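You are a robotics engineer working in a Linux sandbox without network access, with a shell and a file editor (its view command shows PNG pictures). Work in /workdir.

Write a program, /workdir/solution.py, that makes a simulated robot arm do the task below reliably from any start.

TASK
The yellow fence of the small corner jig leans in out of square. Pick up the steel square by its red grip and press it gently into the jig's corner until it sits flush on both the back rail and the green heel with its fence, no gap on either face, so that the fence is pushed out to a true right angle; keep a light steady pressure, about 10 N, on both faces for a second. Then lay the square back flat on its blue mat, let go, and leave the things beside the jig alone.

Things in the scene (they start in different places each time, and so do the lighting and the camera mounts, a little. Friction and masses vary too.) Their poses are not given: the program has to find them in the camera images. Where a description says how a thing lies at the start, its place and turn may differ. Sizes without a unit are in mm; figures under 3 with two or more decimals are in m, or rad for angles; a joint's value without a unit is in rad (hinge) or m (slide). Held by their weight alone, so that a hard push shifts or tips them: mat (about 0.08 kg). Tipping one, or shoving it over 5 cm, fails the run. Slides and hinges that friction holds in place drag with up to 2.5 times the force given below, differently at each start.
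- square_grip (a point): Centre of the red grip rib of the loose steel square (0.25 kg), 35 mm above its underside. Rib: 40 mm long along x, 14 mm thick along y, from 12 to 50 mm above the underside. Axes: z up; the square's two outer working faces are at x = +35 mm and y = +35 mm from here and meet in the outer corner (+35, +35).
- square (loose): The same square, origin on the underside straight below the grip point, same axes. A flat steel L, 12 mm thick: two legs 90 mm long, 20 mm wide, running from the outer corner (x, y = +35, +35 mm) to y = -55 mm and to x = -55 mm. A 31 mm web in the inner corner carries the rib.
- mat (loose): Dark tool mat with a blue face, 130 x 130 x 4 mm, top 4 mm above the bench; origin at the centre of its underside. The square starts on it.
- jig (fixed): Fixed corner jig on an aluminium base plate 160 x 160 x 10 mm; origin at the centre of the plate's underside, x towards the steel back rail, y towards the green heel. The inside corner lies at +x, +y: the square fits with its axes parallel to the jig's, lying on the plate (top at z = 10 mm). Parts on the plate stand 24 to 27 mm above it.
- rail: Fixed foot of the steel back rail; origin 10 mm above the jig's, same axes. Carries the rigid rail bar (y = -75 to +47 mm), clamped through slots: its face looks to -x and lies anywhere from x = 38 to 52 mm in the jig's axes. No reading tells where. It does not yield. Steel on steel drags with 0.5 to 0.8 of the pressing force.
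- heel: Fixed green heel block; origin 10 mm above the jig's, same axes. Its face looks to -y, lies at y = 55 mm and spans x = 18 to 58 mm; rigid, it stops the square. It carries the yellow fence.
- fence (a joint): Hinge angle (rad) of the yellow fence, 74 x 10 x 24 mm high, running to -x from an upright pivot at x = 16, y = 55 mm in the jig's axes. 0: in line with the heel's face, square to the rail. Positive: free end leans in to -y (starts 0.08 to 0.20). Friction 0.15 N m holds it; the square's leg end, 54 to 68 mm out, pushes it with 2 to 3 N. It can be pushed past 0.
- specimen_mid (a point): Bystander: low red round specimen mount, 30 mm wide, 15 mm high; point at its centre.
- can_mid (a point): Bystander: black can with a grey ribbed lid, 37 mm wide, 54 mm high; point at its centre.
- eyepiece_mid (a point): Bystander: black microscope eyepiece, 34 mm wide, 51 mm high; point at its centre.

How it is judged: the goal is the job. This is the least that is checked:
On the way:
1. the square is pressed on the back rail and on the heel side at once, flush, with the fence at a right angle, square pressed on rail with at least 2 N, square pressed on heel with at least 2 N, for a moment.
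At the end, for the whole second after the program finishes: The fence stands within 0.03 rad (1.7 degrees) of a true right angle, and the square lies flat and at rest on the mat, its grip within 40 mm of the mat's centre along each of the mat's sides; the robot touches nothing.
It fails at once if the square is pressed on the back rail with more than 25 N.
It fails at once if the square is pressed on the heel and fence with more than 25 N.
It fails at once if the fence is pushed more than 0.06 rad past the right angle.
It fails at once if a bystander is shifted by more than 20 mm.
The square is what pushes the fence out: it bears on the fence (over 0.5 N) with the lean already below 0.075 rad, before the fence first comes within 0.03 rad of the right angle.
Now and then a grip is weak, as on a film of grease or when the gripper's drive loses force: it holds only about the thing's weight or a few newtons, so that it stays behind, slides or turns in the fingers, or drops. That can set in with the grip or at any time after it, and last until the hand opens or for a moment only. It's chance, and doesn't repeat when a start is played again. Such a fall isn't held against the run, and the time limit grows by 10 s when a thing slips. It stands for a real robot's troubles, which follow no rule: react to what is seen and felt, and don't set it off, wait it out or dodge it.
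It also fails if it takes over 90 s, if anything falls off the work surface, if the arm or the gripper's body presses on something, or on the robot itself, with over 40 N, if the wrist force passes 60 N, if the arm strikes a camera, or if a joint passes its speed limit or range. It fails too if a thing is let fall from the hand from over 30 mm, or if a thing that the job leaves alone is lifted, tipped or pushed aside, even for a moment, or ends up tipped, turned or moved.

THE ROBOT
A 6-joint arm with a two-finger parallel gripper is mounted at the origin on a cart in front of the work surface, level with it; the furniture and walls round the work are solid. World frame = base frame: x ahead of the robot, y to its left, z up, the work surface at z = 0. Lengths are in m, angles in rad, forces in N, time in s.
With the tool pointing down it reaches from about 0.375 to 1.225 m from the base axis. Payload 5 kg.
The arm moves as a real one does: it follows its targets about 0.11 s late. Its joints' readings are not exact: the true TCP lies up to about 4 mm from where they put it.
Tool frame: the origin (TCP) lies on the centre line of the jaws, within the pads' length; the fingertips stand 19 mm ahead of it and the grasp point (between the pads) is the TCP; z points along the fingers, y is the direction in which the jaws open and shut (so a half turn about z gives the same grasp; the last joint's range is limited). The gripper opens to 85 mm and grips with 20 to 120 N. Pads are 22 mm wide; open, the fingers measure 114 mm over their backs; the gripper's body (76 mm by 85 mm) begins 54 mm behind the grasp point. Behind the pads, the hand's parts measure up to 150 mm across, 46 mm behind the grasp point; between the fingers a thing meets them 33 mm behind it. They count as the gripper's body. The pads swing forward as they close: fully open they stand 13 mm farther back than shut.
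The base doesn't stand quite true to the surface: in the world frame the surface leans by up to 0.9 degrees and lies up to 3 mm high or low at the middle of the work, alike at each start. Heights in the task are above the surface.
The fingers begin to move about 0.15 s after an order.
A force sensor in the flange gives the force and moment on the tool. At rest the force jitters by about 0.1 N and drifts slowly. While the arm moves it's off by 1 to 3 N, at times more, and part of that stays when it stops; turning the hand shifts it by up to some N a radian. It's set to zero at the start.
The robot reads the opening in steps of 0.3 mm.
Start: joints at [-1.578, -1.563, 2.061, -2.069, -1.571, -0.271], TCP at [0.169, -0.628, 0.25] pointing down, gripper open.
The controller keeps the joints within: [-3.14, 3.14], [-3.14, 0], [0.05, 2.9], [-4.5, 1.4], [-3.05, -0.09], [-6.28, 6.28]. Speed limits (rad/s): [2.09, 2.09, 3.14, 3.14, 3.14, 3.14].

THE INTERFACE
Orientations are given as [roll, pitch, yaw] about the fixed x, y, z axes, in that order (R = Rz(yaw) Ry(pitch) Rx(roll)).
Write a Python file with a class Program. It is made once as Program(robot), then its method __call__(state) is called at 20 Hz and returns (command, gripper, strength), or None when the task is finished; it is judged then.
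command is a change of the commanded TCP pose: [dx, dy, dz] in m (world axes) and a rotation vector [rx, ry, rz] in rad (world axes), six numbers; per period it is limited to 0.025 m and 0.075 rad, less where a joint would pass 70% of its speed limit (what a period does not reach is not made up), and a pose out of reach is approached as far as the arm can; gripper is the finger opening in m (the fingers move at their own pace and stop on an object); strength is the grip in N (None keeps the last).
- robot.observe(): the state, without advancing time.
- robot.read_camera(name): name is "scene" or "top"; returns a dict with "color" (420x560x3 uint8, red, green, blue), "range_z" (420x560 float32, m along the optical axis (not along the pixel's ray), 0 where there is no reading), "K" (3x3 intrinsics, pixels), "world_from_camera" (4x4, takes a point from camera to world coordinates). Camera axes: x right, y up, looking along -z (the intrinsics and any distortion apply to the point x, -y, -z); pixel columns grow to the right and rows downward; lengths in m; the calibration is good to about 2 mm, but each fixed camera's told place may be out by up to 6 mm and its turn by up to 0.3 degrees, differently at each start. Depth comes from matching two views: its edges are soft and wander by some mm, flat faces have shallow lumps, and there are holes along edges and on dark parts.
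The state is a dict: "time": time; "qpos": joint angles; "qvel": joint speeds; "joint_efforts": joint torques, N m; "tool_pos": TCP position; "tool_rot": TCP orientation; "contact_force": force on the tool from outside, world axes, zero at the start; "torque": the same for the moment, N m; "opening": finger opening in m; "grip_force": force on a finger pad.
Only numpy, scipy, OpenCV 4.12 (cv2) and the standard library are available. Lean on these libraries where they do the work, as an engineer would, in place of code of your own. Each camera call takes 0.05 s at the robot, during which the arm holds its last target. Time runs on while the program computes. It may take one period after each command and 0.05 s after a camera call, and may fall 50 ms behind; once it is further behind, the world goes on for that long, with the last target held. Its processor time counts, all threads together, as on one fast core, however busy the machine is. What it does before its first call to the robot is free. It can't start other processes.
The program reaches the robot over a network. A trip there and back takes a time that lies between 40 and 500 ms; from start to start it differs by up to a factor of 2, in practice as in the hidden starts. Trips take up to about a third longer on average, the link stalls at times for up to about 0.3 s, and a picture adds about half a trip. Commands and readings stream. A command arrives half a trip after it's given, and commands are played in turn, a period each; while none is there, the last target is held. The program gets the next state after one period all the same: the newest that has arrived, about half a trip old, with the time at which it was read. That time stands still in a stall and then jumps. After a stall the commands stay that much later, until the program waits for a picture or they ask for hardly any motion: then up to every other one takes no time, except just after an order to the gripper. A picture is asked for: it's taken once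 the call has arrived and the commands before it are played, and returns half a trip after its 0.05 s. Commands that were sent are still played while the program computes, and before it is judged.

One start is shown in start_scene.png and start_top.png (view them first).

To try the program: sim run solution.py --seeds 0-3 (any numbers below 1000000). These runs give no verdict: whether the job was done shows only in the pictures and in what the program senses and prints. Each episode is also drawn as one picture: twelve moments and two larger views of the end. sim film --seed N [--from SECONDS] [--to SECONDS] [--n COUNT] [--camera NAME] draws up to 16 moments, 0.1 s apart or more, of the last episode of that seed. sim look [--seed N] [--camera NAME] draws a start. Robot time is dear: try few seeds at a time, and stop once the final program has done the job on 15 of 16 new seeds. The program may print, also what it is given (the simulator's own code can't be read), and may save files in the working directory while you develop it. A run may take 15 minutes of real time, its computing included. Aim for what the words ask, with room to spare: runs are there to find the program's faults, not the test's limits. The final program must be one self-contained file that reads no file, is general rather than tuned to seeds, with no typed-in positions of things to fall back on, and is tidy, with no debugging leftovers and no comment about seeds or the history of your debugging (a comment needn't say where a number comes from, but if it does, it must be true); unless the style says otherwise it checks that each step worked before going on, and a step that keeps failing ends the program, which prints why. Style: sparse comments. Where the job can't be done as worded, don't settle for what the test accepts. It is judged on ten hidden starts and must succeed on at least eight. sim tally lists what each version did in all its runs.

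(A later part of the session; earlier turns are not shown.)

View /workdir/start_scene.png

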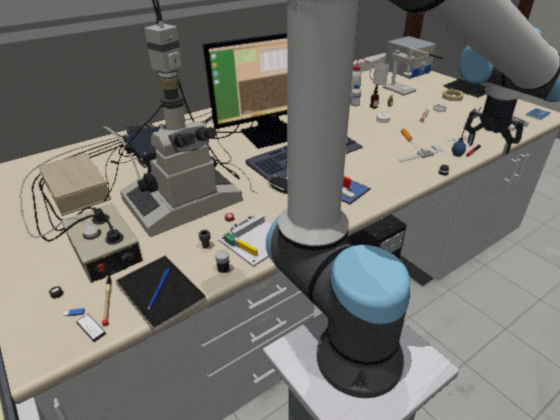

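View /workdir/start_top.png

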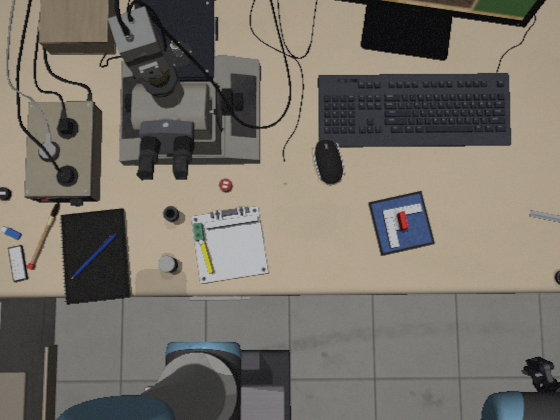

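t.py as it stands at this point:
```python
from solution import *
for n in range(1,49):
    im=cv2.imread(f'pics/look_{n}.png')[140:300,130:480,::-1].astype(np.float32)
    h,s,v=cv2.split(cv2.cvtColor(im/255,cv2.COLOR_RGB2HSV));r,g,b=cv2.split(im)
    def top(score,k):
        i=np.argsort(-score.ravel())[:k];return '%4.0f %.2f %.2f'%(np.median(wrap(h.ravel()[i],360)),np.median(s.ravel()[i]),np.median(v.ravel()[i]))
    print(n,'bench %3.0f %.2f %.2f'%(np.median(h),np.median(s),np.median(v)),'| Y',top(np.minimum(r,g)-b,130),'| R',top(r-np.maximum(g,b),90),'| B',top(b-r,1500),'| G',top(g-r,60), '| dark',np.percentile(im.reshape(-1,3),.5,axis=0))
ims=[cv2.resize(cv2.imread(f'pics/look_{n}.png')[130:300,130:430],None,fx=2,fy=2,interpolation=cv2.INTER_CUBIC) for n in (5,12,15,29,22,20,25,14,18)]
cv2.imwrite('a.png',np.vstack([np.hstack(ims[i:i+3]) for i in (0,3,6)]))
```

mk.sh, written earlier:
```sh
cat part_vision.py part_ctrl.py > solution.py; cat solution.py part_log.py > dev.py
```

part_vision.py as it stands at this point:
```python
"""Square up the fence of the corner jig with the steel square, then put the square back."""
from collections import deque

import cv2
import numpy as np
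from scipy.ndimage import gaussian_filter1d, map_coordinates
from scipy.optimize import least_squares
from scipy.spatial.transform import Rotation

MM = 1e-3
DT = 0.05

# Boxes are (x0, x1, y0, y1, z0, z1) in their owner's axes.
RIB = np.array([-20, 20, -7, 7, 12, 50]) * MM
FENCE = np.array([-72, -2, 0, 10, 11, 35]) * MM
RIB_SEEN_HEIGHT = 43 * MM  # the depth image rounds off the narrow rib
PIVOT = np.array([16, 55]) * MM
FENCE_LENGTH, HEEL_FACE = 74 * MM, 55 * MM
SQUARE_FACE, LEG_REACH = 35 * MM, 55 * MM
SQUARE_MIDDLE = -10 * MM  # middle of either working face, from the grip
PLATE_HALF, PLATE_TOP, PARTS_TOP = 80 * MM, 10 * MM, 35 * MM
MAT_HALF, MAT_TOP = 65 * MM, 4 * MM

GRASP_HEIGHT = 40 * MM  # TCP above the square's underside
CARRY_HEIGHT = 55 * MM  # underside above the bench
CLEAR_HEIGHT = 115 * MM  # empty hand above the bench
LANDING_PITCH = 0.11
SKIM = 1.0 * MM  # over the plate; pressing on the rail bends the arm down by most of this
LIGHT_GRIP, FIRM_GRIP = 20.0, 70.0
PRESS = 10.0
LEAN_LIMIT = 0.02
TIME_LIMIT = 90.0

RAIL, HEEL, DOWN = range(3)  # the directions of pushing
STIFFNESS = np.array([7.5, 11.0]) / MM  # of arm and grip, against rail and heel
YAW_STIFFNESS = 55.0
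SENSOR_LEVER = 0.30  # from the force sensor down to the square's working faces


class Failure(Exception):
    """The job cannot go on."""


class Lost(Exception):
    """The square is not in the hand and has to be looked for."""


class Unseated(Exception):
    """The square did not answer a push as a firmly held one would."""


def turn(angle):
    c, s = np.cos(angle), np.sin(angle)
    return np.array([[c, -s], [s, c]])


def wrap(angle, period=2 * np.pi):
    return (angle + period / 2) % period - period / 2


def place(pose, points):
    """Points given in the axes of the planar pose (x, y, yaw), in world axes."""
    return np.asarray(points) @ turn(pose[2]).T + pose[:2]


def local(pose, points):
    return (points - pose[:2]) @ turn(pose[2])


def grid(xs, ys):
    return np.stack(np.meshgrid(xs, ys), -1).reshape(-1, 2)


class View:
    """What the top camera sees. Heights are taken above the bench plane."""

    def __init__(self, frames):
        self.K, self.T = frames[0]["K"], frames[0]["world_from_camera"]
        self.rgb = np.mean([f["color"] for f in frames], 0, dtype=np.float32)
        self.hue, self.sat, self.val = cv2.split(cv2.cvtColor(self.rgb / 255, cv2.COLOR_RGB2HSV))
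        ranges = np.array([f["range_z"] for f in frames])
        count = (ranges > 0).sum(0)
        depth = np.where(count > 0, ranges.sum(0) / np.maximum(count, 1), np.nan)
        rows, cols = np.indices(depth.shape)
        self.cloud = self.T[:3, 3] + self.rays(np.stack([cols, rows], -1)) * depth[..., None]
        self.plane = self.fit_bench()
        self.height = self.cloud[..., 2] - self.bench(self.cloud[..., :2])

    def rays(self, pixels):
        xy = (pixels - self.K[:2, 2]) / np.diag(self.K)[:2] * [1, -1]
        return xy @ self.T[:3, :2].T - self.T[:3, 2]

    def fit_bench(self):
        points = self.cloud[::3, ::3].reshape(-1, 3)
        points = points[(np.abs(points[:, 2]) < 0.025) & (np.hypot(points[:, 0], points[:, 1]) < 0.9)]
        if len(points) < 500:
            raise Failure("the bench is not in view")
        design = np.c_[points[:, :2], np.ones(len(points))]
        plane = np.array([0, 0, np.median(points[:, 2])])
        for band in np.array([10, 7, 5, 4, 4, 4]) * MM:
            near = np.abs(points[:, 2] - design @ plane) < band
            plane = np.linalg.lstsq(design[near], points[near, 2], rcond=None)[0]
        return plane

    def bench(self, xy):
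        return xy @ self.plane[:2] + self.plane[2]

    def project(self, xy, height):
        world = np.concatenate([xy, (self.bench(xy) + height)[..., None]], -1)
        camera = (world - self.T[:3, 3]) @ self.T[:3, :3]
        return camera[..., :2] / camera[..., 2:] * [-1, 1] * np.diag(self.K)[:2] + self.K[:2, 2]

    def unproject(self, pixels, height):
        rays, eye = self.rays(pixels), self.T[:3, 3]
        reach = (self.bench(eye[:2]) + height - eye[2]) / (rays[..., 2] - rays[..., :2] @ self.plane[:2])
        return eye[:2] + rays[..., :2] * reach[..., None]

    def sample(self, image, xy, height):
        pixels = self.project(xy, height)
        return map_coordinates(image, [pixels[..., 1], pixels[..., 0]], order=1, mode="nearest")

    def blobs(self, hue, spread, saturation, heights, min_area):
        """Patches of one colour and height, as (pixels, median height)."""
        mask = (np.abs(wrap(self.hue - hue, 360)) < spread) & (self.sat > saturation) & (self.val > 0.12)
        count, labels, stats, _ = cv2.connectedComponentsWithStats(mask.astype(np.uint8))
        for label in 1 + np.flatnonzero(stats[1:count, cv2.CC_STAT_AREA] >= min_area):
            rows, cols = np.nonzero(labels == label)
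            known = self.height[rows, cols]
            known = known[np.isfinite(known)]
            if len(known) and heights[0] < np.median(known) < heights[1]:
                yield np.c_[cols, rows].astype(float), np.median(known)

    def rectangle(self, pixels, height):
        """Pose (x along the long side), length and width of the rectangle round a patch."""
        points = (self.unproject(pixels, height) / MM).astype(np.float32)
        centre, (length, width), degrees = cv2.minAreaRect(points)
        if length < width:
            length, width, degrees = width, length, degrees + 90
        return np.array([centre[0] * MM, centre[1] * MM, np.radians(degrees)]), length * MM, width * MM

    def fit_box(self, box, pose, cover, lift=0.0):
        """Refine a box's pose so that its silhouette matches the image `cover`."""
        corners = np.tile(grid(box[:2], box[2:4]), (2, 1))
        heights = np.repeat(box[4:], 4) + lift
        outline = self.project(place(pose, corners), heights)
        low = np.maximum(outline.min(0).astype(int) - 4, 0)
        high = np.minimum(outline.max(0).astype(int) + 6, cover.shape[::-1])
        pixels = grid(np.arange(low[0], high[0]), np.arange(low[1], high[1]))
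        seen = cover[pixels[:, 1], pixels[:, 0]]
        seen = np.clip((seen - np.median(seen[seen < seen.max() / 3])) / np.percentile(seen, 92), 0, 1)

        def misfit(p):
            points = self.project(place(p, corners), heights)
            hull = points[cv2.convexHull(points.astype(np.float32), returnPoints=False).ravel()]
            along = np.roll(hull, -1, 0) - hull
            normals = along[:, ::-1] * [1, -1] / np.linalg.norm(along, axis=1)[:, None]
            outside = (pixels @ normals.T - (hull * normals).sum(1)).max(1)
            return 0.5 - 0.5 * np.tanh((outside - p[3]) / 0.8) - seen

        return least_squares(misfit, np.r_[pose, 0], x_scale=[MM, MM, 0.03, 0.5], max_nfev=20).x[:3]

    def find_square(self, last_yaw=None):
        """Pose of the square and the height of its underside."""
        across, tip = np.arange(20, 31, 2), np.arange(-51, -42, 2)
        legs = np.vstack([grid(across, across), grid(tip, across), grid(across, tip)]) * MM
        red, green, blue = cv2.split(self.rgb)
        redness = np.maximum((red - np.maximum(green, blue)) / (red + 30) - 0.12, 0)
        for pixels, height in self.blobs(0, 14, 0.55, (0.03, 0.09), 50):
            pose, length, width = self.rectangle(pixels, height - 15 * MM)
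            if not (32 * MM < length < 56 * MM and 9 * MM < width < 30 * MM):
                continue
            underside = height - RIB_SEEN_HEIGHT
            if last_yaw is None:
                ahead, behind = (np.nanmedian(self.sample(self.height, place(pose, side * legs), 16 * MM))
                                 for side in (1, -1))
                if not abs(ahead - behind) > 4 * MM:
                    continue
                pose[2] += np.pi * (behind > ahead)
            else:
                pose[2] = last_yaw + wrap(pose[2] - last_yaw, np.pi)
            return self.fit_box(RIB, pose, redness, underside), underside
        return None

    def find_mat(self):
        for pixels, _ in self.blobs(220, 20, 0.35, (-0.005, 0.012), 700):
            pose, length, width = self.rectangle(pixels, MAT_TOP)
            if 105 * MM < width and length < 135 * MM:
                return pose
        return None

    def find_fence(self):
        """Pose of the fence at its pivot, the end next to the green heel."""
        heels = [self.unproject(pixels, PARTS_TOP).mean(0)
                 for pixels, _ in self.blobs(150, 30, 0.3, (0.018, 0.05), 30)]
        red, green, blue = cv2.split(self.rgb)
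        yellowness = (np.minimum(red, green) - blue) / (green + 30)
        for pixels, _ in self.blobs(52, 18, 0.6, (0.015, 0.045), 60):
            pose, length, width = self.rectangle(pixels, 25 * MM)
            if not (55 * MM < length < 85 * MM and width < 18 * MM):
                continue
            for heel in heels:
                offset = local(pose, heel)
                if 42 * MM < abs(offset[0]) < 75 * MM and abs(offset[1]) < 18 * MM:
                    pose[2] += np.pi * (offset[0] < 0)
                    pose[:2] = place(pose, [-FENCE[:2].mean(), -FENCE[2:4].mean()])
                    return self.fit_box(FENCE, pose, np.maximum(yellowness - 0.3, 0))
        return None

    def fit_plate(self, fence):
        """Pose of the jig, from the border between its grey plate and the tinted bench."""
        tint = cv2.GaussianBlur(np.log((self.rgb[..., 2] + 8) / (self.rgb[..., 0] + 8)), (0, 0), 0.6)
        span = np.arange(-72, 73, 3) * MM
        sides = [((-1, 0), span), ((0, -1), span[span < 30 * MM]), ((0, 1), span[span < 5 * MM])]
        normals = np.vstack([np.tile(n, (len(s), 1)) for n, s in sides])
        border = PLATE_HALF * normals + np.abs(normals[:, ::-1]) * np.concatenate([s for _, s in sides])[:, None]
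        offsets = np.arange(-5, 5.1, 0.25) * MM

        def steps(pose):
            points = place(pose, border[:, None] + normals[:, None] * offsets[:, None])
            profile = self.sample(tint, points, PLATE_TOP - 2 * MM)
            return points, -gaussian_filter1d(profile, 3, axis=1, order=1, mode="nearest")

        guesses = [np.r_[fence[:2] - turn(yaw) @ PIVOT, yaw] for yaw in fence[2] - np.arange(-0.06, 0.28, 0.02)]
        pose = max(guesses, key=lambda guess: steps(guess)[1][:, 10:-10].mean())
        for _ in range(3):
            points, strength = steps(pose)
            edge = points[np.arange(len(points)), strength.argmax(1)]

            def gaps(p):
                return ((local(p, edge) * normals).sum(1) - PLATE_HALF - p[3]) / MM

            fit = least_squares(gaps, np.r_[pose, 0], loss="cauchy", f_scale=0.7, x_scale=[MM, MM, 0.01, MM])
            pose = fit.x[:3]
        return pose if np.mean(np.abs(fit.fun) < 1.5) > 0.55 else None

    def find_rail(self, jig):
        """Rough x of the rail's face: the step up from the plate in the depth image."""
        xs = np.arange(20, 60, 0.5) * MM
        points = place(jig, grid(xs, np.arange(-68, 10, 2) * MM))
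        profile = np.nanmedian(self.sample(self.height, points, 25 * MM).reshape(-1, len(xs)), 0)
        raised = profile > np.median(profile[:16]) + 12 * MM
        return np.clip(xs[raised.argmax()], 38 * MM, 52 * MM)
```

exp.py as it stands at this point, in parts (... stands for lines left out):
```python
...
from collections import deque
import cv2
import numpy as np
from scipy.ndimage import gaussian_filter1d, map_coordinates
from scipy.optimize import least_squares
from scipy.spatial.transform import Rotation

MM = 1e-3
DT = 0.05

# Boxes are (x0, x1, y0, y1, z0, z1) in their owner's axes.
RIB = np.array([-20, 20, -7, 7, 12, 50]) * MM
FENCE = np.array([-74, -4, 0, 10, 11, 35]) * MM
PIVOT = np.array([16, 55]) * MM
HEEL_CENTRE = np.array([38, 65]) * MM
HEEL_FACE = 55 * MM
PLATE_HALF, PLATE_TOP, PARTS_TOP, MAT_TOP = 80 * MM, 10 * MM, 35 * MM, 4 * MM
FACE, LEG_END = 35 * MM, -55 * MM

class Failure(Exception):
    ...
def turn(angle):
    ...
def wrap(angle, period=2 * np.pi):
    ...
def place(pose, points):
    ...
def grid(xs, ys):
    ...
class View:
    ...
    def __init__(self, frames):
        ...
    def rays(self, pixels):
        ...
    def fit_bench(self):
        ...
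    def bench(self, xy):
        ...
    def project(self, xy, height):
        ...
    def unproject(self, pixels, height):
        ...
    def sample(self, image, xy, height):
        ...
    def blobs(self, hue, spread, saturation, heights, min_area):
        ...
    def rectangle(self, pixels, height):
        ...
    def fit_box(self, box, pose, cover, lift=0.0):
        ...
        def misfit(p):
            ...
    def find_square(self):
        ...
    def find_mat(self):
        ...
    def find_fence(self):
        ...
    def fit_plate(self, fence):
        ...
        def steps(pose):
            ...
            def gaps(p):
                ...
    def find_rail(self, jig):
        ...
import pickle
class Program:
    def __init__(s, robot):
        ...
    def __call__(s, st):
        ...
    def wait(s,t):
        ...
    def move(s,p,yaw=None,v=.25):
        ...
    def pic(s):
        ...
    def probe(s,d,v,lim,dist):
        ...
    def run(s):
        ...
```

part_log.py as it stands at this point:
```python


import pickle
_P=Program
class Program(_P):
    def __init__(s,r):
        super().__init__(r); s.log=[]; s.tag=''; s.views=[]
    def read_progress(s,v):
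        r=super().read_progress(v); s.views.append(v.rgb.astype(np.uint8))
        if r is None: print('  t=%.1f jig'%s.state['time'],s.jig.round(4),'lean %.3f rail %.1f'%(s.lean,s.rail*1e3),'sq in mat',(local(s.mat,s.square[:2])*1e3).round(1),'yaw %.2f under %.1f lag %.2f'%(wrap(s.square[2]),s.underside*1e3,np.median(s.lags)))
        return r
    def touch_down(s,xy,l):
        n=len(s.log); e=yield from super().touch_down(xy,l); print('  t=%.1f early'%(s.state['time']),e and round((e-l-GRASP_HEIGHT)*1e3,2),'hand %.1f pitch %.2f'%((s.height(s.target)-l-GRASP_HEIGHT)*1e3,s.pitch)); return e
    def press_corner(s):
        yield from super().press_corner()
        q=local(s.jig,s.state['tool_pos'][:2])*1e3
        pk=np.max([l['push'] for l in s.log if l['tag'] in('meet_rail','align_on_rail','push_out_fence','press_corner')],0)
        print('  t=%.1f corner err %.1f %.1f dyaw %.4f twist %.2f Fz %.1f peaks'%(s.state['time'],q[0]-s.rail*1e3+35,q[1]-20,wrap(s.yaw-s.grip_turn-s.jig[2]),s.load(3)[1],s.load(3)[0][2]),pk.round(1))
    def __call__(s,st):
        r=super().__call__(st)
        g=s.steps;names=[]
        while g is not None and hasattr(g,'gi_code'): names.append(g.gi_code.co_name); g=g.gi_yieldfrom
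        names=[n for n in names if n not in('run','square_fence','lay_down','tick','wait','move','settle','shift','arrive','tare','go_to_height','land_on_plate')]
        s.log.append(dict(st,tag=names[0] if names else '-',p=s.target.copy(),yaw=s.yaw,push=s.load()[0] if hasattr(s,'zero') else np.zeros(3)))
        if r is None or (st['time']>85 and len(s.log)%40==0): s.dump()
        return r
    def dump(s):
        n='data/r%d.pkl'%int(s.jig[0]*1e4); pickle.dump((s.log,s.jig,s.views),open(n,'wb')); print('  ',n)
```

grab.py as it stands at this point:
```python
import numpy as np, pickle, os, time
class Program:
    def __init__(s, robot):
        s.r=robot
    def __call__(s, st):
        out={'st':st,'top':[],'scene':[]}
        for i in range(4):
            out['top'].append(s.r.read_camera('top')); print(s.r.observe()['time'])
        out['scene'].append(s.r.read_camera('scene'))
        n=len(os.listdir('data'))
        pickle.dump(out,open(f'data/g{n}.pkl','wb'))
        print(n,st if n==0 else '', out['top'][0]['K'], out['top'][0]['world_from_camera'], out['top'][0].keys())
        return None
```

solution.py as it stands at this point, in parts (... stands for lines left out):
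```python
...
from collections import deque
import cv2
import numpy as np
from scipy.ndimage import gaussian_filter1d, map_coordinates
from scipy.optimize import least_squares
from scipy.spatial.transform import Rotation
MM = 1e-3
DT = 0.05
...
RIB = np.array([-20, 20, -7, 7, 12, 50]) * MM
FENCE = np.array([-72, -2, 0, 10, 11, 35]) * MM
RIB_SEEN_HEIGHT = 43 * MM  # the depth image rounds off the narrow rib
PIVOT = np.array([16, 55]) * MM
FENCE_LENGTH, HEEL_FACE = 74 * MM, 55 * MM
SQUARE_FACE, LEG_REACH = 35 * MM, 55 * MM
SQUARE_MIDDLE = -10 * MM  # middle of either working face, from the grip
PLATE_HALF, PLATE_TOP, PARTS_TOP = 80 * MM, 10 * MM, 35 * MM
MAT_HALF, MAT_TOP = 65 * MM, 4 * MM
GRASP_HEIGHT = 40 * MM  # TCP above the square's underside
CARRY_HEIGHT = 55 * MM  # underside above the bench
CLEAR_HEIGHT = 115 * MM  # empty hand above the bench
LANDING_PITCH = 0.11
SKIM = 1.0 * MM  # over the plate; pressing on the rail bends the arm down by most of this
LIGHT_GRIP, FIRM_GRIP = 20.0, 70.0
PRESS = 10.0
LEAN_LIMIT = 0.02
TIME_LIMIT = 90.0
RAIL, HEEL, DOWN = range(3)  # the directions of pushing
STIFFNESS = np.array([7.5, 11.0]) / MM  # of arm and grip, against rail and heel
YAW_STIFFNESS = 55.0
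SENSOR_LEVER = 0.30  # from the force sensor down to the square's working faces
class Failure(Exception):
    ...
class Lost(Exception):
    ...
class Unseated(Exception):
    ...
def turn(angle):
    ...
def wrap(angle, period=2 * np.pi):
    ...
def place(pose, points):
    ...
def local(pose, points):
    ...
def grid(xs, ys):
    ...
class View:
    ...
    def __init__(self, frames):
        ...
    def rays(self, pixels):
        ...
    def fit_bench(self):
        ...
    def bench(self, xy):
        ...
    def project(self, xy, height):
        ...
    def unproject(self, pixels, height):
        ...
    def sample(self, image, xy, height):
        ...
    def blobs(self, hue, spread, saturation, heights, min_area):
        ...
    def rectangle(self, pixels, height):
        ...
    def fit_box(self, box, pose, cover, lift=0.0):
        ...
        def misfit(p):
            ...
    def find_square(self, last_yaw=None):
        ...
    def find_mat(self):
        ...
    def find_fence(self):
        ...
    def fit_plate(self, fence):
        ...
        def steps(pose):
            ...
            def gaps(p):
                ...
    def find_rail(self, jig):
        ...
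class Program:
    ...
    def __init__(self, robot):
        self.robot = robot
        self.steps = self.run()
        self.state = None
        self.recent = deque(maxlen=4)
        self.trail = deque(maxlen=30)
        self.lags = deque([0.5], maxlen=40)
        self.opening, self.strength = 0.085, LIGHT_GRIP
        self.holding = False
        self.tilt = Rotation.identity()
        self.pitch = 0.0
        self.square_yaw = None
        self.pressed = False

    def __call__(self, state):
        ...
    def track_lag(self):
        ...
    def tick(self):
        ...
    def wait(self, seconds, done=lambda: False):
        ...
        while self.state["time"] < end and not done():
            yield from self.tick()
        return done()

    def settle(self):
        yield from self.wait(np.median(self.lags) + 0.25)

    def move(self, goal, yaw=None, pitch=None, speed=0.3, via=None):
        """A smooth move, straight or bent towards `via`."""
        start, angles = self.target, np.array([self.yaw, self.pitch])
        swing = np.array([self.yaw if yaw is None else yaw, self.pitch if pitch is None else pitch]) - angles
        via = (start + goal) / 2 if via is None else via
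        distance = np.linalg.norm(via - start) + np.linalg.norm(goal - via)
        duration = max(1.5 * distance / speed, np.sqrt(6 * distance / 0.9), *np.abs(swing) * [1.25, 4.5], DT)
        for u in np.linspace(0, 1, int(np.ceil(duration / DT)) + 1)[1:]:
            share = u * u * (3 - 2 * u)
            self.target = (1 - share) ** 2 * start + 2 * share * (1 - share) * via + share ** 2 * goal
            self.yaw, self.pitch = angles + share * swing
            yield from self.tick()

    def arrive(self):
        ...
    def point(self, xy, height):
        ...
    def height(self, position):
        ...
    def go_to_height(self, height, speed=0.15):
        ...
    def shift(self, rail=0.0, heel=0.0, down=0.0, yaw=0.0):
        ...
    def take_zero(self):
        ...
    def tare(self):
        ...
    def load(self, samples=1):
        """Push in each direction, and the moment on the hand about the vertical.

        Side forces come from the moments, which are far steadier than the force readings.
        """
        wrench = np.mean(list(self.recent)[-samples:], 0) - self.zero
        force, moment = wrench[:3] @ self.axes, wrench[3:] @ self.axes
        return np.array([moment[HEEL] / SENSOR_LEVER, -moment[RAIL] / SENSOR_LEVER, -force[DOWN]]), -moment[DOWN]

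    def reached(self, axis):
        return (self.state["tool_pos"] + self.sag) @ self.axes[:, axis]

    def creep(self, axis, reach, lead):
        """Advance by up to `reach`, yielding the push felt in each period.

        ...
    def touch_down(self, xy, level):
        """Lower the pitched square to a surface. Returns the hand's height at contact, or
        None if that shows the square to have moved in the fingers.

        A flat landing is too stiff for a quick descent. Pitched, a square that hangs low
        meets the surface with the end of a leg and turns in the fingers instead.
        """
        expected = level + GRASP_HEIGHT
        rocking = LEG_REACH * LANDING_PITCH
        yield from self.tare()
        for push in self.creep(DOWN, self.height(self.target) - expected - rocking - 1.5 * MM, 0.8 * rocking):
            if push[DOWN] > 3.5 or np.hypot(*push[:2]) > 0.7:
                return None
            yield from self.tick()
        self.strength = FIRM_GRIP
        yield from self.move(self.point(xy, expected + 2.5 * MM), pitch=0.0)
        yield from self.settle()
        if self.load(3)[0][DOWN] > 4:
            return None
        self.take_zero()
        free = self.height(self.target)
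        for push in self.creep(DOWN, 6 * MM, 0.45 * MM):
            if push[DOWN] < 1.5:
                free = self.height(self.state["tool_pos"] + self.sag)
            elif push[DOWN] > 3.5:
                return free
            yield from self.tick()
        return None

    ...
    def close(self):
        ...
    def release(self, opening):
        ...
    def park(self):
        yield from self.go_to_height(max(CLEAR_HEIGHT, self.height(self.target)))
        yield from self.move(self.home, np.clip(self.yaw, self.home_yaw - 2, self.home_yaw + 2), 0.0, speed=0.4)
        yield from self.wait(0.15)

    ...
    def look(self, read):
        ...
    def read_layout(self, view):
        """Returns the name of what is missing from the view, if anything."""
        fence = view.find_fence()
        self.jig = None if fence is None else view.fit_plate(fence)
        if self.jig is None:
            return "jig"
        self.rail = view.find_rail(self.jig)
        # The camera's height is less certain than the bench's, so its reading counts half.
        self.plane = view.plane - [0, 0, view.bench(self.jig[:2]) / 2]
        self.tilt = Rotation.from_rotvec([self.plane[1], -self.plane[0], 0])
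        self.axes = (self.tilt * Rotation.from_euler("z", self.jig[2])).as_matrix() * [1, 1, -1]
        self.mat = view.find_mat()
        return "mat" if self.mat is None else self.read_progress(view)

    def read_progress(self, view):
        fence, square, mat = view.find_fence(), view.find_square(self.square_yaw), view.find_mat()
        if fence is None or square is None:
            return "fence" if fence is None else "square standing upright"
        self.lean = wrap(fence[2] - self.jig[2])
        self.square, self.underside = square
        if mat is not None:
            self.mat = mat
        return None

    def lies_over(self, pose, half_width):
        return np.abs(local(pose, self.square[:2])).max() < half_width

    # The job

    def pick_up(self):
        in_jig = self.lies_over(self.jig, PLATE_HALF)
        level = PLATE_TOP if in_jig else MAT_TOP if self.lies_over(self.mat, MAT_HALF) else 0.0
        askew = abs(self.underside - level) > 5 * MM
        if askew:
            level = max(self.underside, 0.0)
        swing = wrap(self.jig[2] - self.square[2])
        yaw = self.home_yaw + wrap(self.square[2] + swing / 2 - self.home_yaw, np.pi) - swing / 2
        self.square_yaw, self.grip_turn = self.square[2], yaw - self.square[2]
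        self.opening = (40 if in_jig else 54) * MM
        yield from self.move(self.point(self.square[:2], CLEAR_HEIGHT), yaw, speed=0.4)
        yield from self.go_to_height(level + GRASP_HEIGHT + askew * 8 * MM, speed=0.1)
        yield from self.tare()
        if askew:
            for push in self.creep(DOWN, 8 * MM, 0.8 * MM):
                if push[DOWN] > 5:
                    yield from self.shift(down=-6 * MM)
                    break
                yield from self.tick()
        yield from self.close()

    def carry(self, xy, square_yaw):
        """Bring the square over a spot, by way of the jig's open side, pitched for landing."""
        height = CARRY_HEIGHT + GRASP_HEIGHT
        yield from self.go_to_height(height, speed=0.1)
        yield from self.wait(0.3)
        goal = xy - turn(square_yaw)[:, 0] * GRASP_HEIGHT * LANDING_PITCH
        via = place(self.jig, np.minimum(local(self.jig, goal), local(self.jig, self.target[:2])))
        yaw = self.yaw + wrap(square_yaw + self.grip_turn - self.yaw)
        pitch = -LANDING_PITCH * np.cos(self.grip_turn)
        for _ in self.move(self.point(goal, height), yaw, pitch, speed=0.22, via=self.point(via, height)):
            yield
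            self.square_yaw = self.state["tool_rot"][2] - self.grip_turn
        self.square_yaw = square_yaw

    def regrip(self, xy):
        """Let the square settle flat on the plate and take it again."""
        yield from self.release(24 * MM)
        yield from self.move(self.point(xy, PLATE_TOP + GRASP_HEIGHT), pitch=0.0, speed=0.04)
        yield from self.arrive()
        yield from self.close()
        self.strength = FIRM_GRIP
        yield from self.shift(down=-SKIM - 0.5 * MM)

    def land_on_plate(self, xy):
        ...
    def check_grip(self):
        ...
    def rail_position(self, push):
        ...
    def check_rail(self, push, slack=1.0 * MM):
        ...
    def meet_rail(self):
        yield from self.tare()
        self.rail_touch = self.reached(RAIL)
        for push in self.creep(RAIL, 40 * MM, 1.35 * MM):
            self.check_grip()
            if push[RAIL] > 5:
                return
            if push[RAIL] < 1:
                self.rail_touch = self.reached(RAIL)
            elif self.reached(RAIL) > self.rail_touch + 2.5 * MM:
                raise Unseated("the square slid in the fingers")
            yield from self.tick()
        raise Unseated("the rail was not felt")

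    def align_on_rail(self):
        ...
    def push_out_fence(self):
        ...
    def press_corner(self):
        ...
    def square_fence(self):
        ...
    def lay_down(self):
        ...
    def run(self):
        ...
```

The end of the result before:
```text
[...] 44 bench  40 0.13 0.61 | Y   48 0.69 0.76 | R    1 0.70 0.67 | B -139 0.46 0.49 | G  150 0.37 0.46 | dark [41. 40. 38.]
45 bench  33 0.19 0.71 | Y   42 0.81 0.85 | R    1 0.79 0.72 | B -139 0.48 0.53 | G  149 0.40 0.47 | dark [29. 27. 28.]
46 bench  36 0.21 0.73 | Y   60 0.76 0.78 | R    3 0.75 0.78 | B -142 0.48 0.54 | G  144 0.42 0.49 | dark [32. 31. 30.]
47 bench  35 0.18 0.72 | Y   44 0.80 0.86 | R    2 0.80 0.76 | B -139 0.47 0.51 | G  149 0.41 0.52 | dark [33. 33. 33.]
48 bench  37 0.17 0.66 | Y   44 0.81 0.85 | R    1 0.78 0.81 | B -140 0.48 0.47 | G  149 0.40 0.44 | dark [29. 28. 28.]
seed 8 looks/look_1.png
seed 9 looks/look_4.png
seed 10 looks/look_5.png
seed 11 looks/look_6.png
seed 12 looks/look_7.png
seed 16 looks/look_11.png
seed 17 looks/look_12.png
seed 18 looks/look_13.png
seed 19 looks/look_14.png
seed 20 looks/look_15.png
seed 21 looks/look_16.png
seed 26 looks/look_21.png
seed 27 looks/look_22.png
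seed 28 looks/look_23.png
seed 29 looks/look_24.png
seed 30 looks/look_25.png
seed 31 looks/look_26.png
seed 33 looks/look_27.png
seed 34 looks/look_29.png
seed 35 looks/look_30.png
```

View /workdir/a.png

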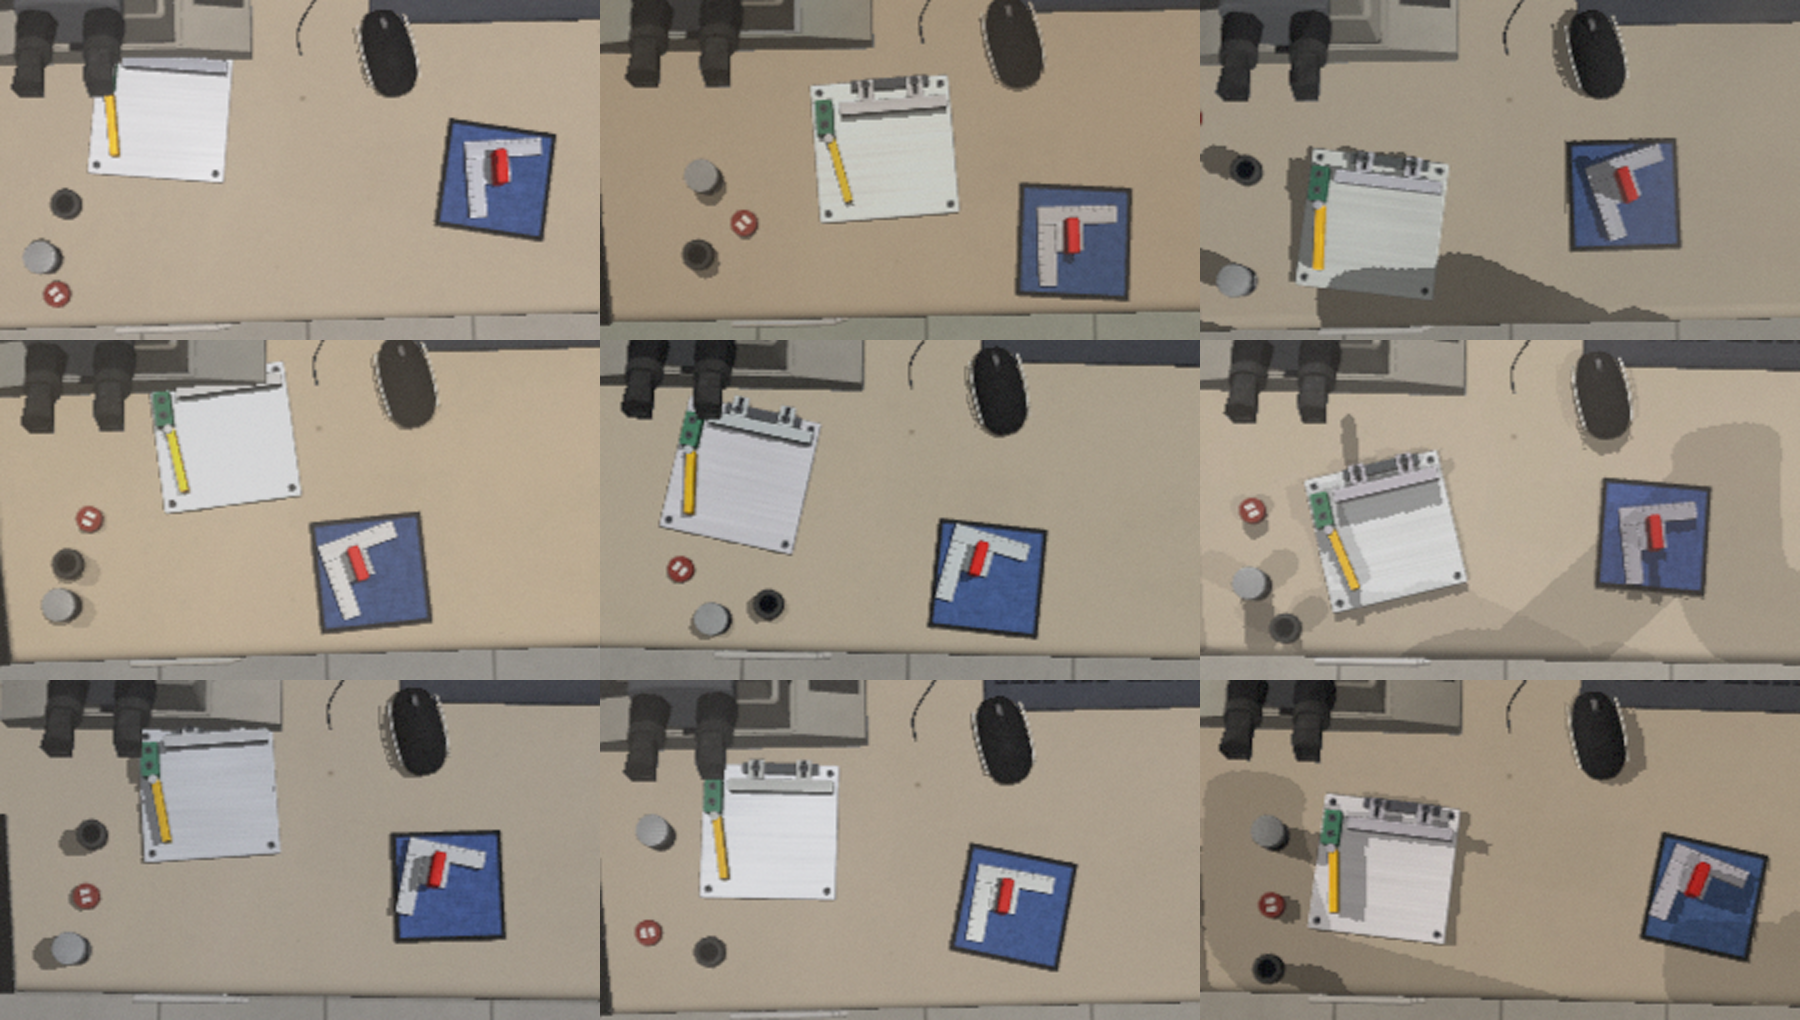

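```bash
cd /workdir; cat > ed.py <<'E'
class F:
    def __init__(s,n): s.n=n; s.s=open(n).read()
    def rep(s,a,b):
        assert s.s.count(a)==1,(s.s.count(a),a); s.s=s.s.replace(a,b)
    def block(s,a,b,new):
        i=s.s.index(a);j=s.s.index(b,i) if b else len(s.s); s.s=s.s[:i]+new+s.s[j:]
    def save(s): open(s.n,'w').write(s.s)
E
python3 - <<'E'
from ed import F
f=F('part_vision.py')
f.rep("from scipy.spatial.transform","from scipy.spatial import KDTree\nfrom scipy.spatial.transform")
f.rep("GRASP_HEIGHT = 40","GRASP_HEIGHT = 41")
f.rep("CLEAR_HEIGHT = 115 * MM  # empty hand above the bench\n","APPROACH = 75 * MM  # of the empty hand, along its axis\n")
f.rep("SENSOR_LEVER = 0.30  # from the force sensor down to the square's working faces\n",
"""
WRIST_BACK = 0.27  # from the TCP to the wrist's centre, about which the moments are read
WRIST_SIDESTEP, WRIST_LINK, WRIST_RADIUS = 0.174, 0.12, 0.045
CLEARANCE = 25 * MM
""")
f.rep("FENCE = np.array([-72, -2,","FENCE = np.array([-74, -4,")
f.rep("self.blobs(0, 14, 0.55,","self.blobs(0, 14, 0.45,")
f.rep("self.blobs(220, 20, 0.35,","self.blobs(222, 25, 0.18,")
f.rep("""        seen = cover[pixels[:, 1], pixels[:, 0]]
""","""        pixels = pixels[~self.hidden[pixels[:, 1], pixels[:, 0]]]
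        seen = cover[pixels[:, 1], pixels[:, 0]]
""")
f.rep("""self.bench(self.cloud[..., :2])
""","""self.bench(self.cloud[..., :2])
        self.tall = cv2.medianBlur((self.height > 0.085).astype(np.uint8), 3) > 0
        self.hidden = cv2.dilate(self.tall.astype(np.uint8), np.ones((7, 7), np.uint8)) > 0
""")
f.block("    def find_fence","    def find_rail",'''    def fence_guesses(self):
        """Rough poses of the fence's pivot, taking either end of a yellow bar for the free one."""
        for pixels, _ in self.blobs(54, 17, 0.45, (0.015, 0.05), 50):
            pose, length, width = self.rectangle(pixels, 25 * MM)
            if 40 * MM < length < 85 * MM and width < 20 * MM:
                for yaw in (pose[2], pose[2] + np.pi):
                    pivot = place(np.r_[pose[:2], yaw], [FENCE_LENGTH - length / 2, -FENCE[2:4].mean()])
                    yield np.r_[pivot, yaw]

    def fence_lean(self, jig):
        red, green, blue = cv2.split(self.rgb)
        yellowness = np.maximum((np.minimum(red, green) - blue) / (green + 30) - 0.2, 0)
        for pose in self.fence_guesses():
            if np.linalg.norm(local(jig, pose[:2]) - PIVOT) < 15 * MM:
                return wrap(self.fit_box(FENCE, pose, yellowness)[2] - jig[2])
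        return None

    def find_jig(self):
        """Pose of the jig, from the border between its grey plate and the tinted bench."""
        tint = cv2.GaussianBlur(np.log((self.rgb[..., 2] + 8) / (self.rgb[..., 0] + 8)), (0, 0), 0.6)
        span = np.arange(-72, 73, 3) * MM
        sides = [((-1, 0), span), ((0, -1), span[span < 30 * MM]), ((0, 1), span[span < 5 * MM])]
        normals = np.vstack([np.tile(n, (len(s), 1)) for n, s in sides])
        border = PLATE_HALF * normals + np.abs(normals[:, ::-1]) * np.concatenate([s for _, s in sides])[:, None]
        offsets = np.arange(-6, 6.1, 0.25) * MM

        def steps(pose):
            points = place(pose, border[:, None] + normals[:, None] * offsets[:, None])
            profile = self.sample(tint, points, PLATE_TOP - 2 * MM)
            return points, -gaussian_filter1d(profile, 3, axis=1, order=1, mode="nearest")

        guesses = [np.r_[fence[:2] - turn(yaw) @ PIVOT, yaw] for fence in self.fence_guesses()
                   for yaw in fence[2] - np.arange(-0.08, 0.3, 0.025)]
        if not guesses:
            return None
        pose = max(guesses, key=lambda guess: np.percentile(steps(guess)[1][:, 8:-8].mean(1), 30))
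        for _ in range(3):
            points, strength = steps(pose)
            edge = points[np.arange(len(points)), strength.argmax(1)]

            def gaps(p):
                return ((local(p, edge) * normals).sum(1) - PLATE_HALF - p[3]) / MM

            fit = least_squares(gaps, np.r_[pose, 0], loss="cauchy", f_scale=0.7, x_scale=[MM, MM, 0.01, MM])
            pose = fit.x[:3]
        return pose if np.mean(np.abs(fit.fun) < 1.5) > 0.55 else None

    def obstacles(self):
        """Points on tall things other than the robot, thickened downwards where they hide themselves."""
        points = self.cloud[self.tall & (self.height > 0.085)][::2]
        points = points[(points[:, 0] > 0.36) & (np.hypot(points[:, 0], points[:, 1]) < 0.9)]
        return np.vstack([points - [0, 0, drop] for drop in (0, 0.025, 0.05)])

''')
f.rep("HEEL_FACE = 74","HEEL_FACE = 74")
f.rep('''class View:''','''def wrist_spine(tcp, square_yaw, rake):
    """Points along the hand and the first wrist link, the hand raked back over the square's leg."""
    up = np.r_[-np.sin(rake) * turn(square_yaw)[:, 0], np.cos(rake)]
    centre = tcp + WRIST_BACK * up
    heading = np.arctan2(centre[1], centre[0]) - np.arcsin(WRIST_SIDESTEP / np.hypot(*centre[:2]))
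    link = np.cross(up, [-np.sin(heading), np.cos(heading), 0])
    return np.vstack([tcp + np.outer(np.arange(0.08, WRIST_BACK + 0.06, 0.02), up),
                      centre + np.outer(np.linspace(0, WRIST_LINK, 7), link / np.linalg.norm(link))])


class View:''')
f.save()
f=F('part_ctrl.py')
f.rep("self.pitch = 0.0\n","self.pitch = self.rake = 0.0\n")
f.rep('''    def move(self, goal, yaw=None, pitch=None, speed=0.3, via=None):
        """A smooth move, straight or bent towards `via`."""
''','''    def move(self, goal, yaw=None, rake=None, speed=0.3, via=None):
        """A smooth move, straight or bent towards `via`."""
        pitch = None if rake is None else -rake * np.cos(self.grip_turn)
''')
f.block("        return np.array([moment[HEEL]","    def reached",'''        back = WRIST_BACK * np.sin(self.rake)
        above = WRIST_BACK * np.cos(self.rake) + GRASP_HEIGHT - RIB[4] / 2
        down = -force[DOWN]
        rail, heel = (moment[HEEL] + back * down) / above, -moment[RAIL] / above
        return np.array([rail, heel, down]), back * heel - moment[DOWN]

''')
f.rep("if push[DOWN] > 3.5 or np.hypot(*push[:2]) > 0.7:","if push[DOWN] > 3.5 or np.linalg.norm((self.recent[-1] - self.zero)[3:]) > 0.25:")
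f.rep("expected + 2.5 * MM), pitch=0.0)","expected + 2.5 * MM), rake=self.rake)")
f.rep("GRASP_HEIGHT), pitch=0.0,","GRASP_HEIGHT), rake=self.rake,")
f.rep("        yield from self.go_to_height(max(CLEAR_HEIGHT, self.height(self.target)))\n","        yield from self.move(self.target + self.sent_rot.apply([0, 0, -APPROACH]), speed=0.15)\n")
f.rep('''        fence = view.find_fence()
        self.jig = None if fence is None else view.fit_plate(fence)
''','''        self.jig = view.find_jig()
''')
f.rep("        self.mat = view.find_mat()\n        return","        self.rake = self.choose_rake(KDTree(view.obstacles()))\n        self.mat = view.find_mat()\n        return")
f.rep('''        fence, square, mat = view.find_fence(), view.find_square(self.square_yaw), view.find_mat()
        if fence is None or square is None:
            return "fence" if fence is None else "square standing upright"
        self.lean = wrap(fence[2] - self.jig[2])
''','''        self.lean, square, mat = view.fence_lean(self.jig), view.find_square(self.square_yaw), view.find_mat()
        if self.lean is None or square is None:
            return "fence" if self.lean is None else "square standing upright"
''')
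f.rep("    def lies_over",'''    def choose_rake(self, obstacles):
        """The least backward slant of the hand that keeps the wrist clear of what overhangs the jig."""
        corner = np.array([self.rail, HEEL_FACE]) - SQUARE_FACE
        stations = [(corner, PLATE_TOP, 0.0)]
        stations += [(corner - [14 * MM, out], CARRY_HEIGHT, LANDING_PITCH) for out in (0.01, 0.05, 0.09)]

        def clearance(rake):
            spines = [wrist_spine(self.point(place(self.jig, xy), level + GRASP_HEIGHT), self.jig[2], rake + extra)
                      for xy, level, extra in stations]
            gap = obstacles.query(np.vstack(spines), distance_upper_bound=0.1)[0].min() - WRIST_RADIUS
            return min(gap, CLEARANCE)

        rake = max(np.arange(0, 0.61, 0.04), key=clearance)
        if clearance(rake) < 0:
            raise Failure("there is no room for the wrist over the jig")
        return rake

    def swing_to(self, square_yaw):
        """The turn of the square to a new yaw that never rakes the hand towards the jig."""
        bearing = np.arctan2(*(self.jig - self.mat)[1::-1])
        return wrap(square_yaw - bearing) - wrap(self.square_yaw - bearing)

    def lies_over''')
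f.block("        swing = wrap(self.jig[2] - self.square[2])","        if askew:\n            for push",'''        self.square_yaw = self.square[2]
        swing = self.swing_to(self.jig[2])
        yaw = self.home_yaw + wrap(self.square_yaw + swing / 2 - self.home_yaw, np.pi) - swing / 2
        self.grip_turn = yaw - self.square_yaw
        self.opening = (40 if in_jig else 54) * MM
        grasp = self.point(self.square[:2], level + GRASP_HEIGHT + askew * 8 * MM)
        up = np.r_[-np.sin(self.rake) * turn(self.square_yaw)[:, 0], np.cos(self.rake)]
        yield from self.move(grasp + APPROACH * up, yaw, self.rake, speed=0.4)
        yield from self.move(grasp, speed=0.1)
        yield from self.tare()
''')
f.block("    def carry(","    def regrip",'''    def carry(self, xy, square_yaw):
        """Bring the square over a spot, by way of the jig's open side, pitched for landing."""
        height = CARRY_HEIGHT + GRASP_HEIGHT
        yield from self.move(self.point(self.target[:2], height), rake=self.rake + LANDING_PITCH, speed=0.1)
        yield from self.wait(0.3)
        goal = xy - turn(square_yaw)[:, 0] * GRASP_HEIGHT * LANDING_PITCH
        via = place(self.jig, np.minimum(local(self.jig, goal), local(self.jig, self.target[:2])))
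        swing = self.swing_to(square_yaw)
        yaw = self.yaw + swing
        legs = [self.move(self.point(goal, height), yaw, speed=0.22, via=self.point(via, height))]
        if self.rake > 0 and abs(swing) > 1:
            legs.insert(0, self.move(self.target, yaw - np.sign(swing) / 2))
        for _ in chain(*legs):
            yield
            self.square_yaw = self.state["tool_rot"][2] - self.grip_turn
        self.square_yaw = square_yaw

''')
f.rep("if push[RAIL] < 1:","if push[RAIL] < 1.7:")
f.save()
f=F('part_vision.py');f.rep("from collections import deque\n","from collections import deque\nfrom itertools import chain\n");f.save()
f=F('part_log.py');f.rep("'lean %.3f rail","'rake %.2f'%s.rake,'lean %.3f rail");f.save()
E
sh mk.sh
cat > t.py <<'E'
from solution import *
import pickle,glob,time
d=pickle.load(open('data/g1.pkl','rb'));v=View(d['top'][:1]);v.hidden[:]=False
for n in range(1,49):
    im=cv2.imread(f'looks/look_{n}.png')
    v.rgb=im[...,::-1].astype(np.float32);v.hue,v.sat,v.val=cv2.split(cv2.cvtColor(v.rgb/255,cv2.COLOR_RGB2HSV))
    v.height=np.full((420,560),.03);j=v.find_jig();l=v.fence_lean(j) if j is not None else None
    v.height[:]=.004;m=v.find_mat()
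    v.height[:]=.046;s=v.find_square(0)
    print(n,j if j is None else np.r_[j[:2],wrap(j[2]),l].round(3),m if m is None else m[:2].round(2),s and s[0].round(2))
for n in range(6):
    d=pickle.load(open(f'data/g{n}.pkl','rb'));t=time.process_time();p=Program(None);r=p.read_layout(View(d['top'][:2]));print(r,p.jig,p.lean,p.rake,p.square,time.process_time()-t)
E
python3 t.py
```

```text
1 [ 0.503 -0.155 -0.133  0.107] [ 0.54 -0.41] [ 0.55 -0.4   0.08]
2 [ 0.469 -0.023  0.177  0.197] [ 0.46 -0.34] [ 0.48 -0.33 -0.19]
3 [ 0.465  0.016 -0.128  0.138] [ 0.53 -0.37] [ 0.54 -0.36  0.06]
4 [ 0.479 -0.173 -0.287  0.179] [ 0.51 -0.38] [ 0.5  -0.37  1.5 ]
5 [ 0.601  0.025 -0.085  0.174] [ 0.52 -0.37] [ 0.53 -0.37  0.04]
6 [ 0.58  -0.105 -0.013  0.111] [ 0.43 -0.4 ] [ 0.44 -0.38 -0.47]
7 [ 0.542 -0.02  -0.014  0.11 ] [ 0.48 -0.24] [ 0.48 -0.25 -0.2 ]
8 [ 0.571 -0.087  0.193  0.136] [ 0.51 -0.28] [ 0.52 -0.26 -0.4 ]
9 [ 0.545 -0.037 -0.249  0.163] [ 0.43 -0.29] [ 0.44 -0.28  0.32]
10 [ 0.474 -0.053  0.2    0.19 ] [ 0.47 -0.41] [ 0.48 -0.41 -0.32]
11 [ 0.495 -0.052  0.109  0.161] [ 0.44 -0.46] [ 0.45 -0.46  0.11]
12 [ 0.554 -0.12   0.067  0.205] [ 0.44 -0.34] [ 0.45 -0.33  0.01]
13 [ 0.513 -0.135  0.137  0.188] [ 0.47 -0.36] [ 0.46 -0.37 -0.28]
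14 [ 0.553  0.015 -0.036  0.154] [ 0.46 -0.27] [ 0.47 -0.26 -0.19]
15 [ 0.468  0.011 -0.129  0.091] [ 0.5  -0.28] [ 0.51 -0.28  0.31]
16 [ 0.535 -0.13   0.068  0.105] [ 0.42 -0.39] [ 0.44 -0.38 -0.47]
17 [ 0.526 -0.047 -0.296  0.117] [ 0.41 -0.45] [ 0.42 -0.43  0.26]
18 [ 0.51  -0.003 -0.131  0.135] [ 0.47 -0.38] [ 0.49 -0.36 -0.41]
19 [ 0.475 -0.035 -0.067  0.085] [ 0.48 -0.41] [ 0.5  -0.4  -0.23]
20 [ 0.506 -0.004  0.221  0.173] [ 0.5  -0.32] [ 0.5  -0.31  0.08]
21 [ 0.439 -0.165 -0.107  0.143] [ 0.48 -0.36] [ 0.5  -0.35 -0.1 ]
22 [ 0.573  0.049 -0.226  0.186] [ 0.45 -0.24] [ 0.47 -0.23 -0.31]
23 [0.461 0.035 0.203 0.085] [ 0.48 -0.2 ] [ 0.48 -0.19  0.04]
24 [ 0.453 -0.005  0.057  0.183] [ 0.43 -0.29] [ 0.44 -0.29 -0.2 ]
25 [ 0.6   -0.031  0.059  0.121] [ 0.49 -0.31] [ 0.5  -0.29 -0.22]
26 [ 0.585 -0.113  0.273  0.109] [ 0.51 -0.42] [ 0.52 -0.42 -0.24]
27 [ 0.506 -0.108 -0.277  0.118] [ 0.48 -0.3 ] [ 0.5  -0.3  -0.11]
28 [ 0.451 -0.06   0.016  0.19 ] [ 0.5  -0.25] [ 0.48 -0.26 -0.15]
29 [ 0.616 -0.05   0.123  0.099] [ 0.45 -0.22] [ 0.46 -0.2   0.33]
30 [ 0.509 -0.159 -0.219  0.121] [ 0.43 -0.35] [ 0.44 -0.35  0.46]
31 [ 0.472 -0.031 -0.066  0.193] [ 0.5  -0.42] [ 0.51 -0.41  0.16]
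32 [ 0.462 -0.242  0.091  0.096] [ 0.43 -0.45] [ 0.43 -0.44 -0.19]
33 [ 0.461  0.007 -0.272  0.156] [ 0.45 -0.27] [ 0.45 -0.25 -1.51]
34 [ 0.482 -0.051  0.1    0.103] [ 0.49 -0.24] [ 0.5  -0.23 -0.25]
35 [ 0.517 -0.102 -0.271  0.077] [ 0.46 -0.4 ] [ 0.48 -0.38 -0.34]
36 [ 0.546 -0.133  0.198  0.138] [ 0.48 -0.36] [ 0.48 -0.35 -1.28]
37 [ 0.485 -0.109  0.215  0.177] [ 0.42 -0.35] [ 0.42 -0.33  0.23]
38 [ 0.49  -0.15   0.244  0.114] [ 0.49 -0.48] [ 0.5  -0.47  0.03]
39 [ 0.459 -0.032 -0.054  0.189] [ 0.44 -0.46] [ 0.44 -0.44  0.11]
40 [ 0.451 -0.112  0.204  0.147] [ 0.5  -0.33] [ 0.51 -0.31  0.22]
41 [ 0.504 -0.108  0.008  0.081] [ 0.5  -0.33] [ 0.48 -0.35  0.04]
42 [ 0.529 -0.04   0.194  0.175] [ 0.47 -0.25] [ 0.49 -0.24  0.03]
43 [ 0.453 -0.224 -0.237  0.125] [ 0.42 -0.44] [ 0.44 -0.42  0.12]
44 [ 0.546 -0.13   0.031  0.172] [ 0.45 -0.45] [ 0.47 -0.46  0.32]
45 [ 0.5   -0.173 -0.09   0.099] [ 0.51 -0.44] [ 0.51 -0.42  0.24]
46 [ 0.505 -0.027  0.142  0.174] [ 0.46 -0.32] [ 0.47 -0.32 -0.04]
47 [ 0.582 -0.058 -0.015  0.087] [ 0.5  -0.36] [ 0.52 -0.35 -0.54]
48 [ 0.557 -0.109 -0.148  0.159] [ 0.49 -0.46] [ 0.49 -0.45  0.31]
None [ 0.53635168 -0.02033152  0.02642947] 0.1692608270776348 0.2 [ 0.49848317 -0.20101539  0.16283102] 0.2111715709999995
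None [ 0.54895423 -0.0840568   0.01364992] 0.1491617977208355 0.0 [ 0.4854671  -0.25326766  6.11455055] 0.20907433299999933
None [ 0.57127489 -0.10403263  6.07261146] 0.16170734433895362 0.0 [ 0.49422474 -0.26287217  1.22815374] 0.200267482000001
None [ 0.60901236 -0.08364449  5.98091268] 0.08361265130194173 0.32 [ 0.49809751 -0.25137189  6.17630728] 0.1777779929999994
None [ 0.46142858  0.0078088  -0.01673201] 0.17589976086901737 0.0 [ 0.53891601 -0.23297965  5.88261575] 0.1674893009999998
None [ 0.46432246 -0.13325025 -0.16288663] 0.19818407590701792 0.0 [ 0.44497138 -0.40359953  5.89872735] 0.19922476999999894
```

```bash
cd /workdir; python3 - <<'E'
from ed import F
f=F('part_ctrl.py')
f.rep('''        bearing = np.arctan2(*(self.jig - self.mat)[1::-1])
        return wrap(square_yaw - bearing) - wrap(self.square_yaw - bearing)
''','''        short = wrap(square_yaw - self.square_yaw)
        if self.rake == 0 or abs(short) < 1:
            return short
        bearing = np.arctan2(self.jig[1] - self.mat[1], self.jig[0] - self.mat[0])
        return wrap(square_yaw - bearing) - wrap(self.square_yaw - bearing)
''')
f.rep('"""The turn of the square to a new yaw that never rakes the hand towards the jig."""','"""The turn to a new yaw, the way round that does not swing a raked wrist out over the jig."""')
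f.save()
E
sh mk.sh; sim run dev.py --seeds 1,10,12,27
```

```text
seed 1: ran (45.64 s, 0.07 s of it while the program computed)
  peaks (forces smoothed over 0.04 s; joint_speed as a share of its limit): {'wrist_N': 16.36, 'joint_speed': 0.31}
  printed:
      t=0.0 jig [ 0.5364 -0.0203  0.0264] rake 0.20 lean 0.169 rail 43.5 sq in mat [ 8.5 -5.9] yaw 0.16 under 4.3 lag 0.50
      t=14.4 early -0.2 hand -0.7 pitch -0.20
    Held 10.0 N on the rail and 10.2 N on the heel and fence.
      t=30.8 corner err -1.2 -3.9 dyaw -0.0040 twist -0.14 Fz 3.1 peaks [10.7 13.2  7.5]
      t=40.2 early 0.66 hand 0.2 pitch -0.20
      t=43.7 jig [ 0.5364 -0.0203  0.0264] rake 0.20 lean 0.005 rail 43.5 sq in mat [12.2 -8.7] yaw 0.22 under 3.7 lag 0.30
    Done: the fence leans by 0.005 rad and the square is back on its mat.
       data/r5363.pkl
seed 10: ran (60.96 s, 0.08 s of it while the program computed)
  peaks (forces smoothed over 0.04 s; joint_speed as a share of its limit): {'wrist_N': 16.06, 'joint_speed': 0.32}
  printed:
      t=0.0 jig [ 0.6073  0.004  -0.0999] rake 0.60 lean 0.172 rail 44.5 sq in mat [  2.4 -10.2] yaw 0.02 under 3.4 lag 0.50
      t=20.3 early -2.56 hand -3.1 pitch -0.60
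    Held 9.6 N on the rail and 10.2 N on the heel and fence.
      t=41.9 corner err -0.7 0.9 dyaw 0.0061 twist -0.23 Fz 3.7 peaks [10.7 13.5  6.3]
      t=54.6 early 0.17 hand -0.4 pitch -0.60
      t=58.8 jig [ 0.6073  0.004  -0.0999] rake 0.60 lean 0.004 rail 44.5 sq in mat [ 6.3 -8.3] yaw -0.18 under 4.3 lag 0.40
    Done: the fence leans by 0.004 rad and the square is back on its mat.
       data/r6073.pkl
seed 12: ran (55.45 s, 0.08 s of it while the program computed)
  peaks (forces smoothed over 0.04 s; joint_speed as a share of its limit): {'wrist_N': 14.7, 'joint_speed': 0.34}
  printed:
      t=0.0 jig [ 0.5472 -0.0236  0.0239] rake 0.24 lean 0.110 rail 39.5 sq in mat [-13.9   0.8] yaw 2.98 under 4.9 lag 0.50
      t=19.9 early -0.39 hand -0.9 pitch 0.24
    Held 9.4 N on the rail and 10.8 N on the heel and fence.
      t=37.9 corner err -1.6 -0.2 dyaw 0.0004 twist -0.11 Fz 3.4 peaks [10.1 13.   5.5]
      t=49.7 early 0.29 hand -0.3 pitch 0.24
      t=53.2 jig [ 0.5472 -0.0236  0.0239] rake 0.24 lean -0.011 rail 39.5 sq in mat [ 8.4 -7.9] yaw -0.17 under 3.9 lag 0.40
    Done: the fence leans by -0.011 rad and the square is back on its mat.
       data/r5471.pkl
seed 27: ran (60.43 s, 0.07 s of it while the program computed)
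  peaks (forces smoothed over 0.04 s; joint_speed as a share of its limit): {'wrist_N': 15.77, 'joint_speed': 0.44}
  printed:
      t=0.0 jig [ 0.5651  0.0327 -0.1885] rake 0.60 lean 0.185 rail 49.0 sq in mat [ 16.1 -18.6] yaw -0.27 under 1.4 lag 0.50
      t=16.9 early 1.42 hand 0.8 pitch -0.60
    Held 9.7 N on the rail and 10.1 N on the heel and fence.
      t=42.1 corner err 0.9 4.9 dyaw 0.0034 twist -0.12 Fz 5.0 peaks [10.5 15.   5.9]
      t=53.9 early 1.21 hand 0.7 pitch -0.60
      t=58.1 jig [ 0.5651  0.0327 -0.1885] rake 0.60 lean -0.001 rail 49.0 sq in mat [ 1.8 -7.2] yaw -0.10 under 2.5 lag 0.45
    Done: the fence leans by -0.001 rad and the square is back on its mat.
       data/r5650.pkl
seed 1 drawn, picture: /workdir/pics/film_19_1.png
seed 10 drawn, picture: /workdir/pics/film_19_10.png
seed 12 drawn, picture: /workdir/pics/film_19_12.png
seed 27 drawn, picture: /workdir/pics/film_19_27.png
4 run
```

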